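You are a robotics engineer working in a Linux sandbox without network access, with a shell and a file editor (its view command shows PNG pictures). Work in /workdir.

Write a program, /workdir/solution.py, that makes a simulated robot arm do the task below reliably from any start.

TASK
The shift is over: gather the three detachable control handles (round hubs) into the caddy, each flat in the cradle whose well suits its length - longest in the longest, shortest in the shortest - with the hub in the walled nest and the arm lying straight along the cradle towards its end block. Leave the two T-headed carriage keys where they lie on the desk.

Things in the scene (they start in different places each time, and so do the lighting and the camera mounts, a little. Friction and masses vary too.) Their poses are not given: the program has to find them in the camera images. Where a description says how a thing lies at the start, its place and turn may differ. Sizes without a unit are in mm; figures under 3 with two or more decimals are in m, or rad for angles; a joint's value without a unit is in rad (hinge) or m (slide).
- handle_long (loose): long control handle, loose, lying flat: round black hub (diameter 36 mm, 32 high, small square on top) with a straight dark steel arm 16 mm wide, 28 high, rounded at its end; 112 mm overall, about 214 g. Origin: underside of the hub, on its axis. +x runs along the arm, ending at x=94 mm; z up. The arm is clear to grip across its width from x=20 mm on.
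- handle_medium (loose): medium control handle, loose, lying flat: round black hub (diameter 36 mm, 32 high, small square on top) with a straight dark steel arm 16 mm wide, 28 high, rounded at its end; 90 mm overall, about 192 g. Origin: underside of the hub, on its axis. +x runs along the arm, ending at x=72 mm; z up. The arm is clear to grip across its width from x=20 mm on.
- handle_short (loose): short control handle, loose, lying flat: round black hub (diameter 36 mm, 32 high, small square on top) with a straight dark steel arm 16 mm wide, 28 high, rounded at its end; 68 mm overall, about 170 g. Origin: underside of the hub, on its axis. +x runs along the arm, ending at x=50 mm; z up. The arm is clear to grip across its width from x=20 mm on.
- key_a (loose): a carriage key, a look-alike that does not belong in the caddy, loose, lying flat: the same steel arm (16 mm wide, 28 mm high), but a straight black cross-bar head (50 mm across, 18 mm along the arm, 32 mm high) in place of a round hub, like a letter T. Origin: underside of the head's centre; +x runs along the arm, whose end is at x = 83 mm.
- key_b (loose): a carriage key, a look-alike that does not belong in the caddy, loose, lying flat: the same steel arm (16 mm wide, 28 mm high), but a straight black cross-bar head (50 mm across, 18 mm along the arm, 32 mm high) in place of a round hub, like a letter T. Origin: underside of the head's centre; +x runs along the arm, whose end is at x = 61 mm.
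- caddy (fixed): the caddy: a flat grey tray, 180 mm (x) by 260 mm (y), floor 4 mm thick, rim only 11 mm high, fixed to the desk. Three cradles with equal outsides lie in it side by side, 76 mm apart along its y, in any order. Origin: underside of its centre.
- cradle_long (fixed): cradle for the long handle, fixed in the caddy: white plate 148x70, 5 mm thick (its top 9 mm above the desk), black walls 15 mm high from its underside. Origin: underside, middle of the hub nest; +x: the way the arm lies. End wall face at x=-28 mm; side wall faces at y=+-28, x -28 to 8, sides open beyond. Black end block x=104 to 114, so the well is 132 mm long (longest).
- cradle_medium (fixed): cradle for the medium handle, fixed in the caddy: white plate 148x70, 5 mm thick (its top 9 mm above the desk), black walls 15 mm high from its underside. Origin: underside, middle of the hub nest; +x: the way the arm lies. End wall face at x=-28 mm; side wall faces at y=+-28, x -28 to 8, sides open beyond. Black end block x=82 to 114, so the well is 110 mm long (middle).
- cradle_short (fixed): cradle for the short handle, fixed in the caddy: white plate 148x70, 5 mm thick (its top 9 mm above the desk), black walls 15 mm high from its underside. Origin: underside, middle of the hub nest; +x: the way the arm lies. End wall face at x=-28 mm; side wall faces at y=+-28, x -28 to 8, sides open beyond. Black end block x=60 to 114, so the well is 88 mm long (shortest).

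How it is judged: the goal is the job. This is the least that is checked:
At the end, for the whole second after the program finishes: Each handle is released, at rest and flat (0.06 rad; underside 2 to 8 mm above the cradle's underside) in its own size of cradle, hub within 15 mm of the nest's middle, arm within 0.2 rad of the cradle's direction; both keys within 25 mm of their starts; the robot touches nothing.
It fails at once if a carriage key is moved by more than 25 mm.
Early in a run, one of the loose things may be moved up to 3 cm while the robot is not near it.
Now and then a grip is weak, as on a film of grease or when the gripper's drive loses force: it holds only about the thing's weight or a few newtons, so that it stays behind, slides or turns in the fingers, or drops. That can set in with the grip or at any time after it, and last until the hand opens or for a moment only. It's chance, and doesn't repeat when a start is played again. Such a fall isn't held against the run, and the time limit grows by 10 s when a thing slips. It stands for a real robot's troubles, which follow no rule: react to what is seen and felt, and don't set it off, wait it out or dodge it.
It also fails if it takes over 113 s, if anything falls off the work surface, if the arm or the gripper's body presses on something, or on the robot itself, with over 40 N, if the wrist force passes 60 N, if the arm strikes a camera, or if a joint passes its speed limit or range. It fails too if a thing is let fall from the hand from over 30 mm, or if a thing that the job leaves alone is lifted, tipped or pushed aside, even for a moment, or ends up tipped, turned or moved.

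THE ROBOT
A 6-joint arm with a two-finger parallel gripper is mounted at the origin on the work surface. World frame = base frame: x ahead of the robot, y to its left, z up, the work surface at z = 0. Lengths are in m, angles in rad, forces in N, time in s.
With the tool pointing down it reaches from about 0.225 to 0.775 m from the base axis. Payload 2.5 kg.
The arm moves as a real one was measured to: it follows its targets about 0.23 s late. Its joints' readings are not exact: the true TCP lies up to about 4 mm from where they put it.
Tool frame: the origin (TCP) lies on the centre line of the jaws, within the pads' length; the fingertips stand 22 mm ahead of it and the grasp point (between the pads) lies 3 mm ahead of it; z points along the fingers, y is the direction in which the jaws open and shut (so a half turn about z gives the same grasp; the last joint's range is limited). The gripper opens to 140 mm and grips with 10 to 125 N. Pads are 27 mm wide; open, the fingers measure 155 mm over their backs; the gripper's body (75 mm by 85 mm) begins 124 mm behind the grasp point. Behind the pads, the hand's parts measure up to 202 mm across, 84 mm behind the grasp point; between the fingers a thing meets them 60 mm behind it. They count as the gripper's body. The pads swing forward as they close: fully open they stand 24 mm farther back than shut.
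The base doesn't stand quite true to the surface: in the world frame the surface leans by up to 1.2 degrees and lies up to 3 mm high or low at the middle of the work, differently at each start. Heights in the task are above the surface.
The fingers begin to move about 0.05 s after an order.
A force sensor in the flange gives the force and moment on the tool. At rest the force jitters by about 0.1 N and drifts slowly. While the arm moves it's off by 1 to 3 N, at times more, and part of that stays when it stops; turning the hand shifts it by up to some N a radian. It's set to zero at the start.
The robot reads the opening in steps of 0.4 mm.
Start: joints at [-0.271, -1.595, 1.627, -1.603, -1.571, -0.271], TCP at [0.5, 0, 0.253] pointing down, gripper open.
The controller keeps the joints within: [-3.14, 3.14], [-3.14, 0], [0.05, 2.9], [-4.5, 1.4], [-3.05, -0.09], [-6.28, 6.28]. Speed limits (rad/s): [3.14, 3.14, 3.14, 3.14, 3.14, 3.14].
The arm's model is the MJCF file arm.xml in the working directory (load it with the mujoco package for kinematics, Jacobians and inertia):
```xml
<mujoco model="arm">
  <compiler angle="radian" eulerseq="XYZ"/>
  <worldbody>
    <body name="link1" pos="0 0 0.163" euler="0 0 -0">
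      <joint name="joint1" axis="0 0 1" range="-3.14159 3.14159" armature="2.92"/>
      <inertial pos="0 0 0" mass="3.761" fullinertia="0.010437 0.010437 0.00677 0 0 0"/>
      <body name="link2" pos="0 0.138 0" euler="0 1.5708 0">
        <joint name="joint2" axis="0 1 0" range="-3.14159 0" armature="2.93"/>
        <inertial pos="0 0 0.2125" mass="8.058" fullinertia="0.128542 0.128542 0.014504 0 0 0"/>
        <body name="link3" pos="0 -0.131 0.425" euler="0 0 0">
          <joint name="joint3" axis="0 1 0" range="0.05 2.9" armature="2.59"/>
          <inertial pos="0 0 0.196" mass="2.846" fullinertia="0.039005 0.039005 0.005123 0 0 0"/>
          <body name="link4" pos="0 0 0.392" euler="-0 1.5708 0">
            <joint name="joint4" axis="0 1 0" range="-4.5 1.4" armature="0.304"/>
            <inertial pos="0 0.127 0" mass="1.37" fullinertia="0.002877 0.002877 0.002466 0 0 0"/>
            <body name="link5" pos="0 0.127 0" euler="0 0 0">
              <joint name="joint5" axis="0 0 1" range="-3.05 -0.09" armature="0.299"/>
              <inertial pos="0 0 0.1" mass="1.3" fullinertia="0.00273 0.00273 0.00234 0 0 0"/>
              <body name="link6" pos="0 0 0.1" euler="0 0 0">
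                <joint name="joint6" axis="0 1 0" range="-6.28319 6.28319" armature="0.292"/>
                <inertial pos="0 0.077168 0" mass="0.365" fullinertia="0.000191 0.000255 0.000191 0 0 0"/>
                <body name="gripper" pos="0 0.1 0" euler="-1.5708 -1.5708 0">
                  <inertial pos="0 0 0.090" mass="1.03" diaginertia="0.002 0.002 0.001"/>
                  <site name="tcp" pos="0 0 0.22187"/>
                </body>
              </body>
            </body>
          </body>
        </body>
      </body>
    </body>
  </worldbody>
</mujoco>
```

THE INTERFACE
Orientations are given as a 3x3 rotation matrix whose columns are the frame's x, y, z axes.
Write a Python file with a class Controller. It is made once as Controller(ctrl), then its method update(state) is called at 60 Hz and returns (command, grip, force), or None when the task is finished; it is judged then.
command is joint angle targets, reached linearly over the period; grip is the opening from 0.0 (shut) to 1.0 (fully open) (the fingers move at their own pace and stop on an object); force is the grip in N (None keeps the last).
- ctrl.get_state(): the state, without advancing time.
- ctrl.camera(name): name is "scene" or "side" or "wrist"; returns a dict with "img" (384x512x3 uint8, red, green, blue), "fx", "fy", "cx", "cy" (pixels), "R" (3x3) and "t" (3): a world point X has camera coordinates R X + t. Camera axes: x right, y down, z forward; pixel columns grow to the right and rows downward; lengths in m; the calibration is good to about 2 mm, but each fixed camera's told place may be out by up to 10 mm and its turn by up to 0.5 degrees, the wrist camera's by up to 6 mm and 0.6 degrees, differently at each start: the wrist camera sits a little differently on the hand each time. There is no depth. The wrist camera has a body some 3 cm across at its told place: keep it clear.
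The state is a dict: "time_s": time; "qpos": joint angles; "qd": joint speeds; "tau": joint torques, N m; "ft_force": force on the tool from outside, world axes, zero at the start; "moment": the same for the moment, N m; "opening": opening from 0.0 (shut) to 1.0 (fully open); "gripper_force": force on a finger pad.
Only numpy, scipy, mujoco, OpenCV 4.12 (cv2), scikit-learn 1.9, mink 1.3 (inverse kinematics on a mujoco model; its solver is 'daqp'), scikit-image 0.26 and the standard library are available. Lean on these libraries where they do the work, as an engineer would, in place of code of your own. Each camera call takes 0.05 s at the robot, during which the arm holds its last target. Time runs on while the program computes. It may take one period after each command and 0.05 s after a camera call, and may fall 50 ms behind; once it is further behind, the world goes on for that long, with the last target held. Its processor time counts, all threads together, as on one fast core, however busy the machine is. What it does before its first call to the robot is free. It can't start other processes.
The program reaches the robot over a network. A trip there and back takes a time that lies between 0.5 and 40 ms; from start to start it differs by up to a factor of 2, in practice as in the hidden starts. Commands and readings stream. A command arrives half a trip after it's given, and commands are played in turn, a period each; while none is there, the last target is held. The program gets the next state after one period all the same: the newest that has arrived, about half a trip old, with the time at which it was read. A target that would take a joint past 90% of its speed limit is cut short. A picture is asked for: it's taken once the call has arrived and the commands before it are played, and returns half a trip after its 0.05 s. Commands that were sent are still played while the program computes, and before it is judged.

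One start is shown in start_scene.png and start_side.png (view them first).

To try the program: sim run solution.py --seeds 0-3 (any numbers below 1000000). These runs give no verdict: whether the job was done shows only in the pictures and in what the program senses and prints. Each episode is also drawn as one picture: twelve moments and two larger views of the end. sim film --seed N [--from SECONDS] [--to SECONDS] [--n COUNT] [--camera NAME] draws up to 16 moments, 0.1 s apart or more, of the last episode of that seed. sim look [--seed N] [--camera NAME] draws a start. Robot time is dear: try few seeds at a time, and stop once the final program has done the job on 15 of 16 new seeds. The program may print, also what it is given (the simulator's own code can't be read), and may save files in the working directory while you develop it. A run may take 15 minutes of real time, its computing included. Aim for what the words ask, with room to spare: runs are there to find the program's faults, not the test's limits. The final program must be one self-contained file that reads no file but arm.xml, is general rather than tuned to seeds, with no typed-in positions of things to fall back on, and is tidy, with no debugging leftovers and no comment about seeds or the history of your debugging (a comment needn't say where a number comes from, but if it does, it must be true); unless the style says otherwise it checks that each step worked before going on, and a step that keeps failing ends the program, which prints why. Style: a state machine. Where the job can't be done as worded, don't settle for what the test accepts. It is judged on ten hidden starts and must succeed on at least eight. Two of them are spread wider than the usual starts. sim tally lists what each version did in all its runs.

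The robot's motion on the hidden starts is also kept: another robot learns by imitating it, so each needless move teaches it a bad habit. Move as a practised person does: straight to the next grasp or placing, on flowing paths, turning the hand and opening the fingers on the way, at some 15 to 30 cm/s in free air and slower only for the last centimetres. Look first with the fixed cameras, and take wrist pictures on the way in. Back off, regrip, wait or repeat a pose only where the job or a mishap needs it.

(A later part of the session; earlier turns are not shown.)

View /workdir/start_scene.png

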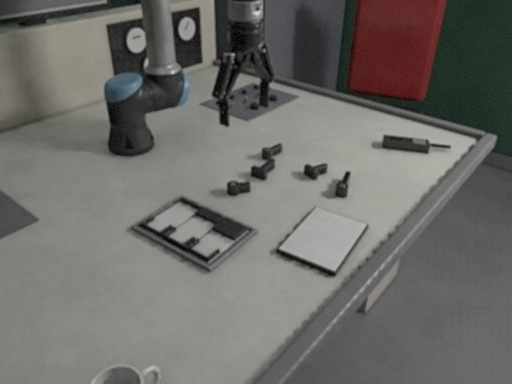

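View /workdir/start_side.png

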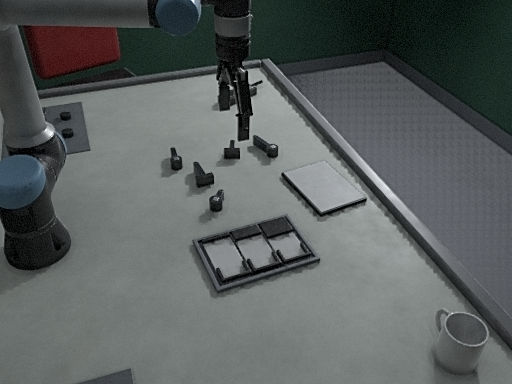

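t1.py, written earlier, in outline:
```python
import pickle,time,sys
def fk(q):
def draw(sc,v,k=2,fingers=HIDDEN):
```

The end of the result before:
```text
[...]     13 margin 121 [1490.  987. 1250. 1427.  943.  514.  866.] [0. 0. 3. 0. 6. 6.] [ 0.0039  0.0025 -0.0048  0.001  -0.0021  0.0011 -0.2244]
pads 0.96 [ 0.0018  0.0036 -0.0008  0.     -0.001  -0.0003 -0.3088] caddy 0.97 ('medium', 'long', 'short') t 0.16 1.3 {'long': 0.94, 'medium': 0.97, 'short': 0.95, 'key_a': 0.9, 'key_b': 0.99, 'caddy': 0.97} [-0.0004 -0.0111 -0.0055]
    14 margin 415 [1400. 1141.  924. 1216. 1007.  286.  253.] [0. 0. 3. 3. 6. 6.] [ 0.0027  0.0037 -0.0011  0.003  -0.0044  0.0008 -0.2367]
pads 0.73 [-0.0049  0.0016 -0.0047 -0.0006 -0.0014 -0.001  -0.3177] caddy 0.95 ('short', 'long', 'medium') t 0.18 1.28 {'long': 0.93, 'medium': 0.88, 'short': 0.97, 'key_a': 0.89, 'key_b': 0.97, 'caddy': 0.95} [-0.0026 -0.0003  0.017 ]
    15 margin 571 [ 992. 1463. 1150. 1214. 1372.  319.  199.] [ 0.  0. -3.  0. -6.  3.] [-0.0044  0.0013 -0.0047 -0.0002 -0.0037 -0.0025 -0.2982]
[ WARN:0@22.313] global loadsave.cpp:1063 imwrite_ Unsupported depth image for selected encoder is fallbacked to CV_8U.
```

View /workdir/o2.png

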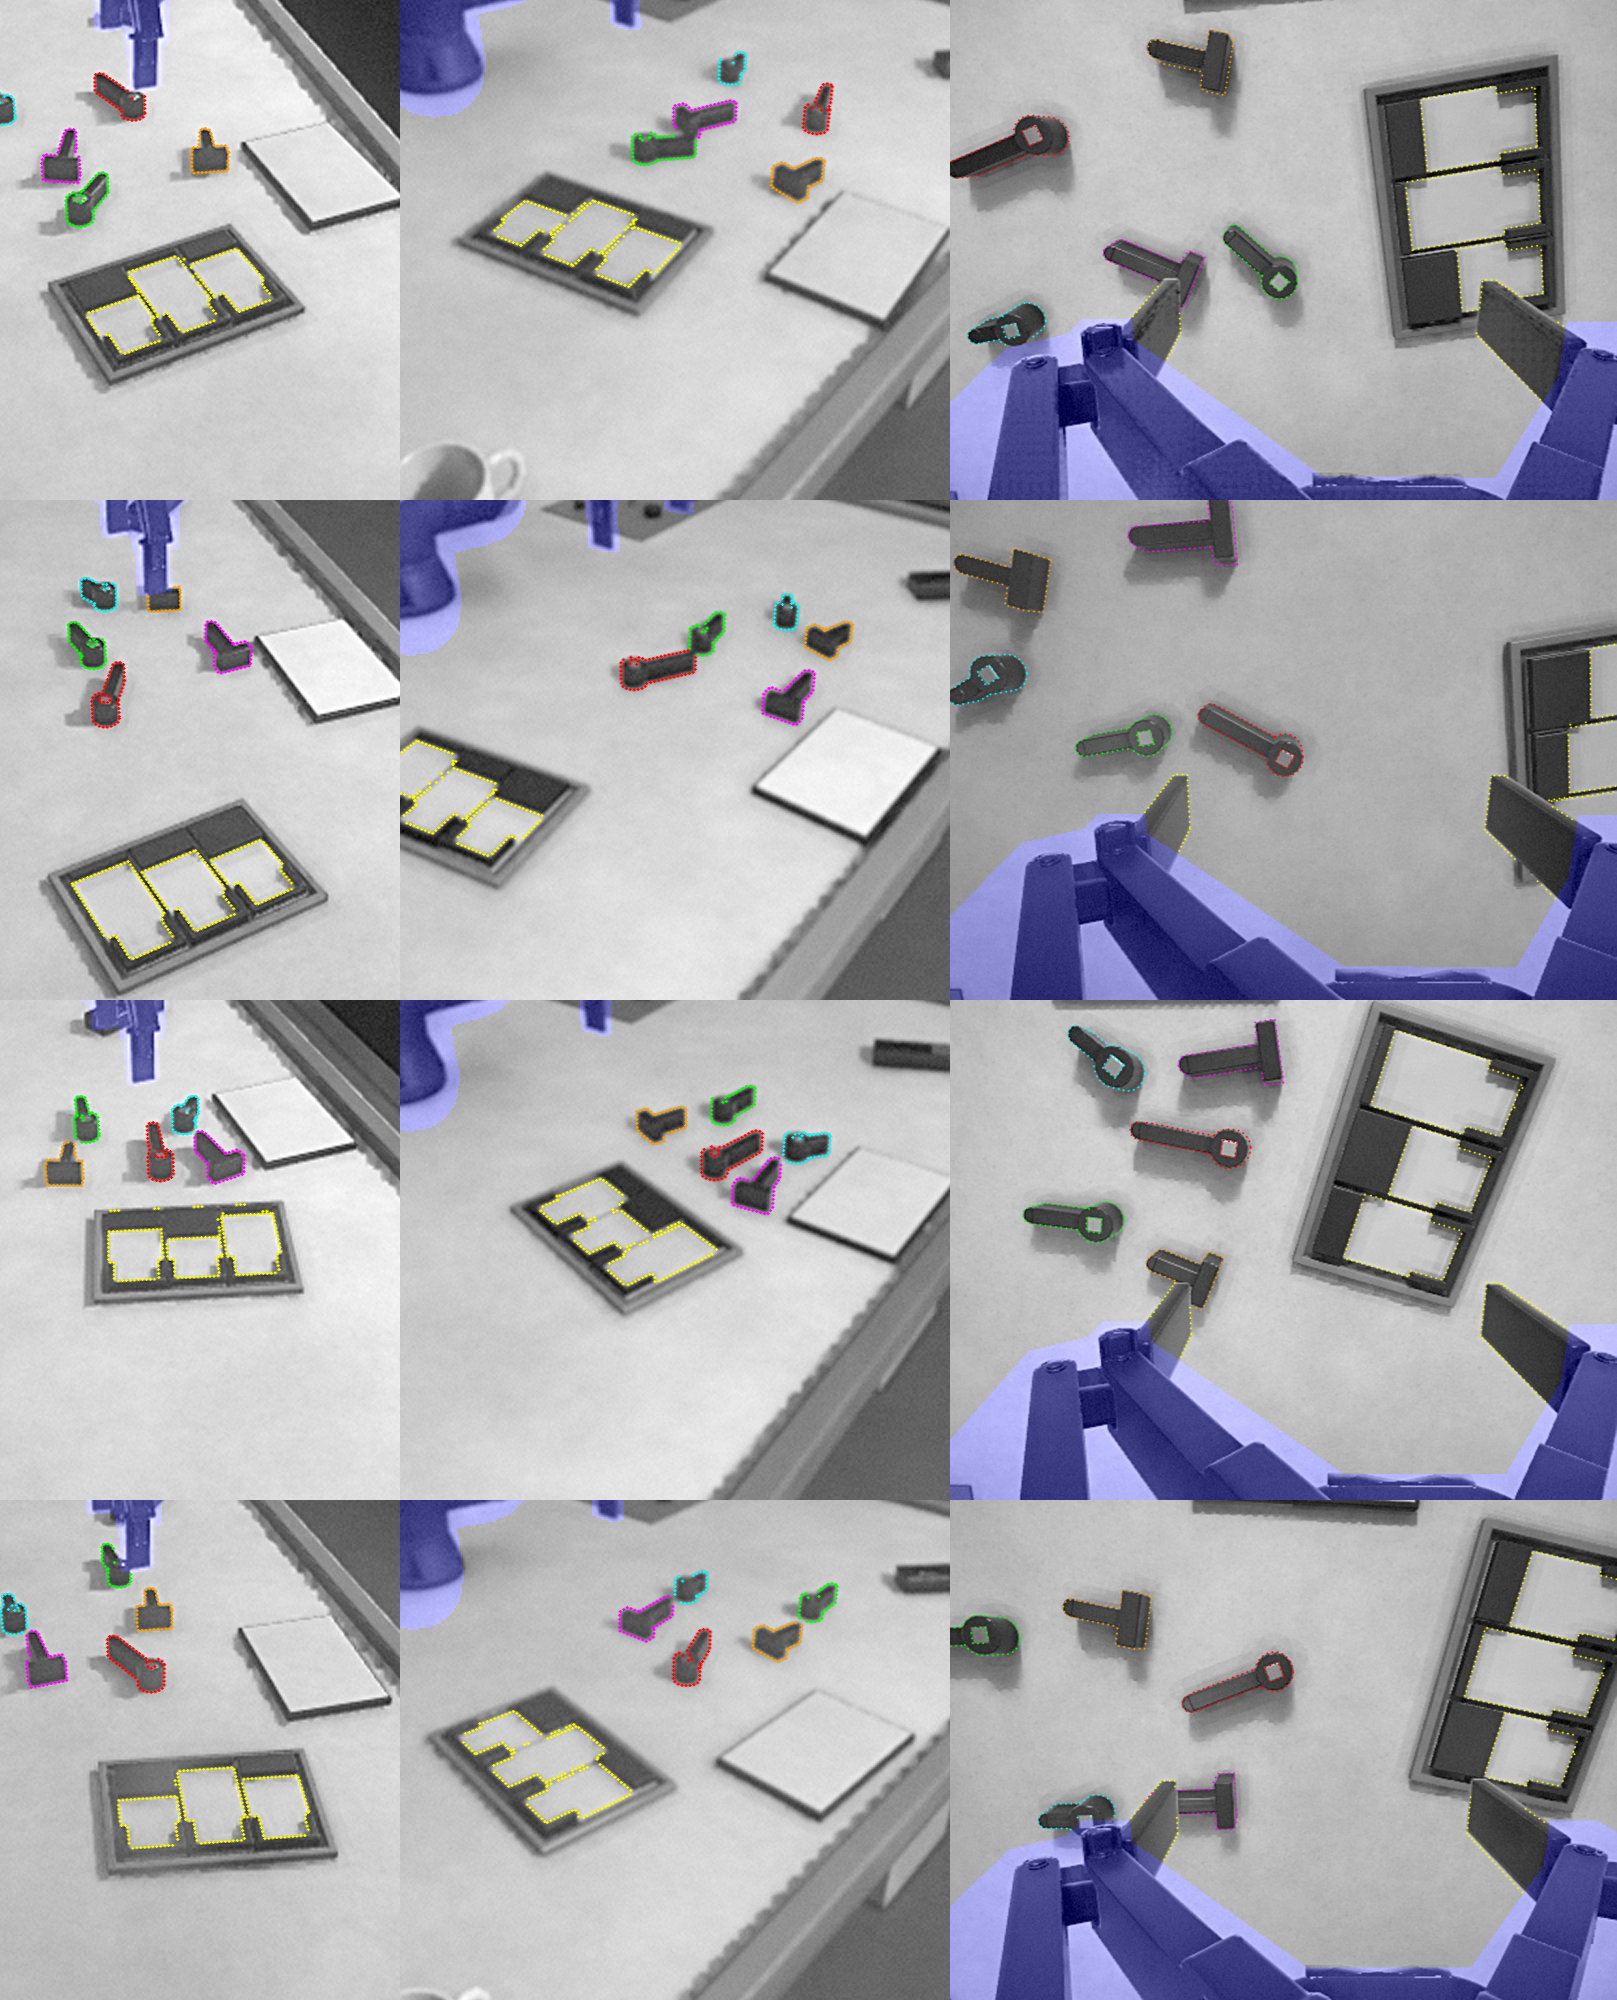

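```bash
cd /workdir; cat > t3.py <<'E'
from t1 import *
import copy
D=pickle.load(open('data/s12.pk','rb'))
L,P=pickle.load(open('data/fly.pk','rb'))
sc0,V=survey(D)
H0,_=fk(D['st']['qpos']);mount=V[2].told@H0
print(np.linalg.inv(mount))
for mode in (0,1):
  sc=copy.deepcopy(sc0)
  if mode: sc.loosen('wrist',(.005,.005,0,0,0,0,0))
  ims=[]
  for p in P[1:]:
    H=np.linalg.inv(View.extrinsic(p))@mount
    t=time.process_time()
    v=View('wrist',p,H,p['after']['opening']*.14,None)
    t1=time.process_time()
    sc.reset('wobble',0,sc.WOBBLE)
    r=sc.fit([v],THINGS+('caddy',),(7,4,2,2))
    t2=time.process_time()
    s2=Scene();q=s2.find_pads(v)
    print('t %.3f %.3f'%(t1-t,t2-t1),np.array([x[1] for x in r.values()]).round(2),'mount',sc['wrist']*1e3,'wob',(sc['wobble']*1e3).round(1),'desk',sc['desk'],'pads',round(q,2),(s2['wrist'][:3]*1e3).round(1))
    ims.append(draw(sc,v))
cv2.imwrite('a.png',np.vstack([np.hstack([ims[4],ims[6]]),np.hstack([ims[8],ims[10]])]))
E
python t3.py
```

View /workdir/a.png

```text
pads 0.98 [-0.0004  0.0004 -0.0045  0.0028  0.0002  0.     -0.4584] caddy 0.92 ('medium', 'short', 'long') t 0.22 1.55 {'long': 0.97, 'medium': 0.91, 'short': 0.86, 'key_a': 0.88, 'key_b': 0.9, 'caddy': 0.93} [-0.0003 -0.0131 -0.0108]
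[[-0.0004  0.9732  0.2299 -0.0752]
 [ 1.      0.0005 -0.0003 -0.0234]
 [-0.0005  0.2299 -0.9732  0.2019]
 [ 0.      0.      0.      1.    ]]
t 0.007 0.025 [0.98 0.85 0.9  0.65 0.74 0.92] mount [   0.803     0.1878   -4.8803    3.6338   -5.1093   -1.4612 -337.6811] wob [ 0.  -0.  -0.1  0.1 -0.4 -0. ] desk [-0.0002 -0.0139 -0.0095] pads 0.8 [-0.2  0.3 -8. ]
t 0.007 0.025 [1.   0.96 0.86 0.8  0.75 0.94] mount [   0.9291   -0.3047   -4.7834    4.2093   -5.5269   -3.9437 -353.1114] wob [ 0.   0.1 -0.2  0.5 -0.2 -0.3] desk [ 0.0002 -0.015  -0.0075] pads 0.78 [-0.1  0.3 -6.6]
t 0.007 0.026 [0.87 1.   0.89 0.   0.92 1.  ] mount [   0.9154   -0.3226   -4.7704    4.2058   -5.4631   -4.0278 -361.0277] wob [-0.   0.1 -0.2  0.1 -0.1 -0.1] desk [ 0.0005 -0.0154 -0.0068] pads 0.8 [-0.   0.4 -7.5]
t 0.008 0.024 [0.9  0.   0.94 0.   0.91 0.99] mount [   0.967    -0.296    -4.7899    4.2213   -5.6905   -3.9113 -359.7831] wob [-0.   0.1 -0.1  0.1 -0.1 -0. ] desk [ 0.0006 -0.0159 -0.0068] pads 0.62 [-0.5  0.8 -8.8]
t 0.007 0.024 [0.94 0.33 0.95 0.   0.94 1.  ] mount [   0.974    -0.2868   -4.7929    4.2753   -5.7001   -3.8485 -357.8397] wob [ 0.1  0.   0.   0.1  0.  -0.1] desk [ 0.0007 -0.0165 -0.0065] pads 0.69 [ -0.7   1.3 -10.5]
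t 0.007 0.021 [0.83 0.   0.94 0.   0.93 1.  ] mount [   0.9946   -0.2871   -4.7916    4.3571   -5.765    -3.8242 -359.3699] wob [ 0.1  0.1 -0.   0.4 -0.1 -0.1] desk [ 0.0007 -0.0171 -0.0063] pads 0.73 [ -0.5   1.3 -11. ]
t 0.007 0.023 [1.   0.   0.94 0.   0.77 1.  ] mount [   1.0042   -0.2839   -4.7913    4.3459   -5.8126   -3.8027 -362.7397] wob [ 0.   0.  -0.2 -0.   0.   0. ] desk [ 0.0008 -0.0172 -0.0061] pads 0.91 [ 0.2  1.  -6.4]
t 0.007 0.066 [0.   0.   0.85 0.   0.89 0.82] mount [   0.9963   -0.2684   -4.7939    4.3299   -5.7815   -3.7339 -361.7267] wob [-0.   0.  -0.   0.1  0.1  0. ] desk [ 0.0008 -0.0172 -0.0061] pads 0.45 [ 1.1  2.  -0.8]
t 0.017 0.077 [0.   0.   1.   0.   0.   0.91] mount [   0.9655   -0.2352   -4.8031    4.2348   -5.6659   -3.6035 -355.5154] wob [ 0.   0.1  0.1  0.1  0.1 -0. ] desk [ 0.0007 -0.017  -0.0061] pads 0.82 [-0.   1.2 -2.7]
t 0.023 0.059 [0.   0.   0.   0.   0.   0.94] mount [   0.9458   -0.2066   -4.8097    4.1898   -5.5829   -3.4914 -350.2326] wob [ 0.   0.2  0.1 -0.   0.1 -0.1] desk [ 0.0007 -0.0168 -0.0062] pads 0.64 [ -0.1   1.1 -10. ]
t 0.008 0.018 [0.   0.   0.   0.   0.   0.88] mount [   0.9278   -0.1807   -4.8152    4.16     -5.5072   -3.3838 -345.753 ] wob [ 0.   0.1  0.1  0.   0.1 -0.1] desk [ 0.0007 -0.0167 -0.0063] pads 0.35 [-0.   1.1 -7.7]
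t 0.008 0.018 [0.  0.  0.  0.  0.  0.9] mount [   0.9347   -0.1451   -4.8229    4.1653   -5.5339   -3.2197 -343.5698] wob [-0.   0.2  0.2 -0.1 -0.  -0. ] desk [ 0.0007 -0.0168 -0.0064] pads 0.63 [4.3 2.5 8.3]
t 0.008 0.016 [0.   0.   0.   0.   0.   0.91] mount [   0.9314   -0.1257   -4.8291    4.1802   -5.5141   -3.1351 -339.4392] wob [-0.   0.1  0.1  0.   0.  -0. ] desk [ 0.0007 -0.0167 -0.0064] pads 0.21 [-8.1 -7.  -7. ]
t 0.007 0.025 [0.98 0.85 0.9  0.65 0.74 0.92] mount [   0.8298    0.0976   -4.8758    3.6389   -5.0524   -1.5001 -337.4038] wob [ 0.  -0.  -0.1  0.1 -0.4 -0.1] desk [-0.0002 -0.0139 -0.0095] pads 0.8 [-0.2  0.3 -8. ]
t 0.007 0.025 [1.   0.98 0.86 0.81 0.71 0.94] mount [   1.1637   -0.401    -4.7816    4.11     -5.5564   -4.2467 -351.8439] wob [-0.   0.  -0.2  0.6 -0.3 -0.2] desk [ 0.0003 -0.0149 -0.0075] pads 0.78 [-0.1  0.3 -6.6]
t 0.007 0.022 [0.88 1.   0.89 0.   0.92 1.  ] mount [   1.16     -0.3598   -4.7807    4.0887   -5.6464   -4.2978 -359.6517] wob [-0.   0.  -0.2  0.1 -0.1 -0.1] desk [ 0.0005 -0.0153 -0.007 ] pads 0.8 [-0.   0.4 -7.5]
t 0.007 0.022 [0.89 0.   0.94 0.   0.91 0.99] mount [   1.2546   -0.2414   -4.8106    4.0952   -6.0108   -4.1314 -359.4747] wob [-0.   0.  -0.2  0.1 -0.1  0. ] desk [ 0.0006 -0.0158 -0.007 ] pads 0.62 [-0.5  0.8 -8.8]
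t 0.007 0.024 [0.94 0.25 0.95 0.   0.94 1.  ] mount [   1.2954   -0.2554   -4.8151    4.1173   -6.0543   -4.1216 -358.2215] wob [ 0.1 -0.   0.   0.1  0.  -0. ] desk [ 0.0007 -0.0164 -0.0067] pads 0.69 [ -0.7   1.3 -10.5]
t 0.007 0.023 [0.81 0.   0.94 0.   0.93 1.  ] mount [   1.3479   -0.24     -4.8184    4.1783   -6.1768   -4.1084 -359.5952] wob [ 0.   0.  -0.   0.5 -0.1 -0.1] desk [ 0.0007 -0.0169 -0.0066] pads 0.73 [ -0.5   1.3 -11. ]
t 0.007 0.021 [1.   0.   0.94 0.   0.77 1.  ] mount [   1.3504   -0.2215   -4.8198    4.1723   -6.2383   -4.0645 -363.0107] wob [-0.  -0.  -0.1 -0.   0.   0. ] desk [ 0.0007 -0.017  -0.0064] pads 0.91 [ 0.2  1.  -6.4]
t 0.006 0.099 [0.   0.   0.85 0.   0.9  0.82] mount [   1.3251   -0.1774   -4.8239    4.178    -6.2193   -3.946  -361.9355] wob [-0.   0.  -0.   0.1  0.1  0. ] desk [ 0.0007 -0.017  -0.0064] pads 0.45 [ 1.1  2.  -0.8]
t 0.018 0.077 [0.   0.   1.   0.   0.   0.91] mount [   1.289    -0.1319   -4.8334    4.1027   -6.1224   -3.8012 -356.0492] wob [ 0.   0.   0.1  0.1  0.1 -0. ] desk [ 0.0007 -0.0168 -0.0064] pads 0.82 [-0.   1.2 -2.7]
t 0.019 0.047 [0.   0.   0.   0.   0.   0.94] mount [   1.2744   -0.0471   -4.8456    4.0637   -6.0892   -3.6196 -350.7006] wob [ 0.   0.2  0.1 -0.   0.1 -0.1] desk [ 0.0007 -0.0166 -0.0065] pads 0.64 [ -0.1   1.1 -10. ]
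t 0.014 0.019 [0.   0.   0.   0.   0.   0.89] mount [   1.2434    0.022    -4.8545    4.0376   -6.0324   -3.4401 -346.1972] wob [ 0.   0.1  0.1  0.   0.1 -0. ] desk [ 0.0006 -0.0164 -0.0065] pads 0.35 [-0.   1.1 -7.7]
t 0.006 0.015 [0.   0.   0.   0.   0.   0.91] mount [   1.2519    0.1285   -4.8689    4.0307   -6.1206   -3.207  -344.3289] wob [-0.   0.1  0.2 -0.1 -0.  -0. ] desk [ 0.0006 -0.0165 -0.0065] pads 0.63 [4.3 2.5 8.3]
t 0.006 0.016 [0.   0.   0.   0.   0.   0.91] mount [   1.2377    0.182    -4.8778    4.0369   -6.1178   -3.0792 -340.3662] wob [-0.   0.1  0.1  0.   0.   0. ] desk [ 0.0006 -0.0163 -0.0066] pads 0.21 [-8.1 -7.  -7. ]
```

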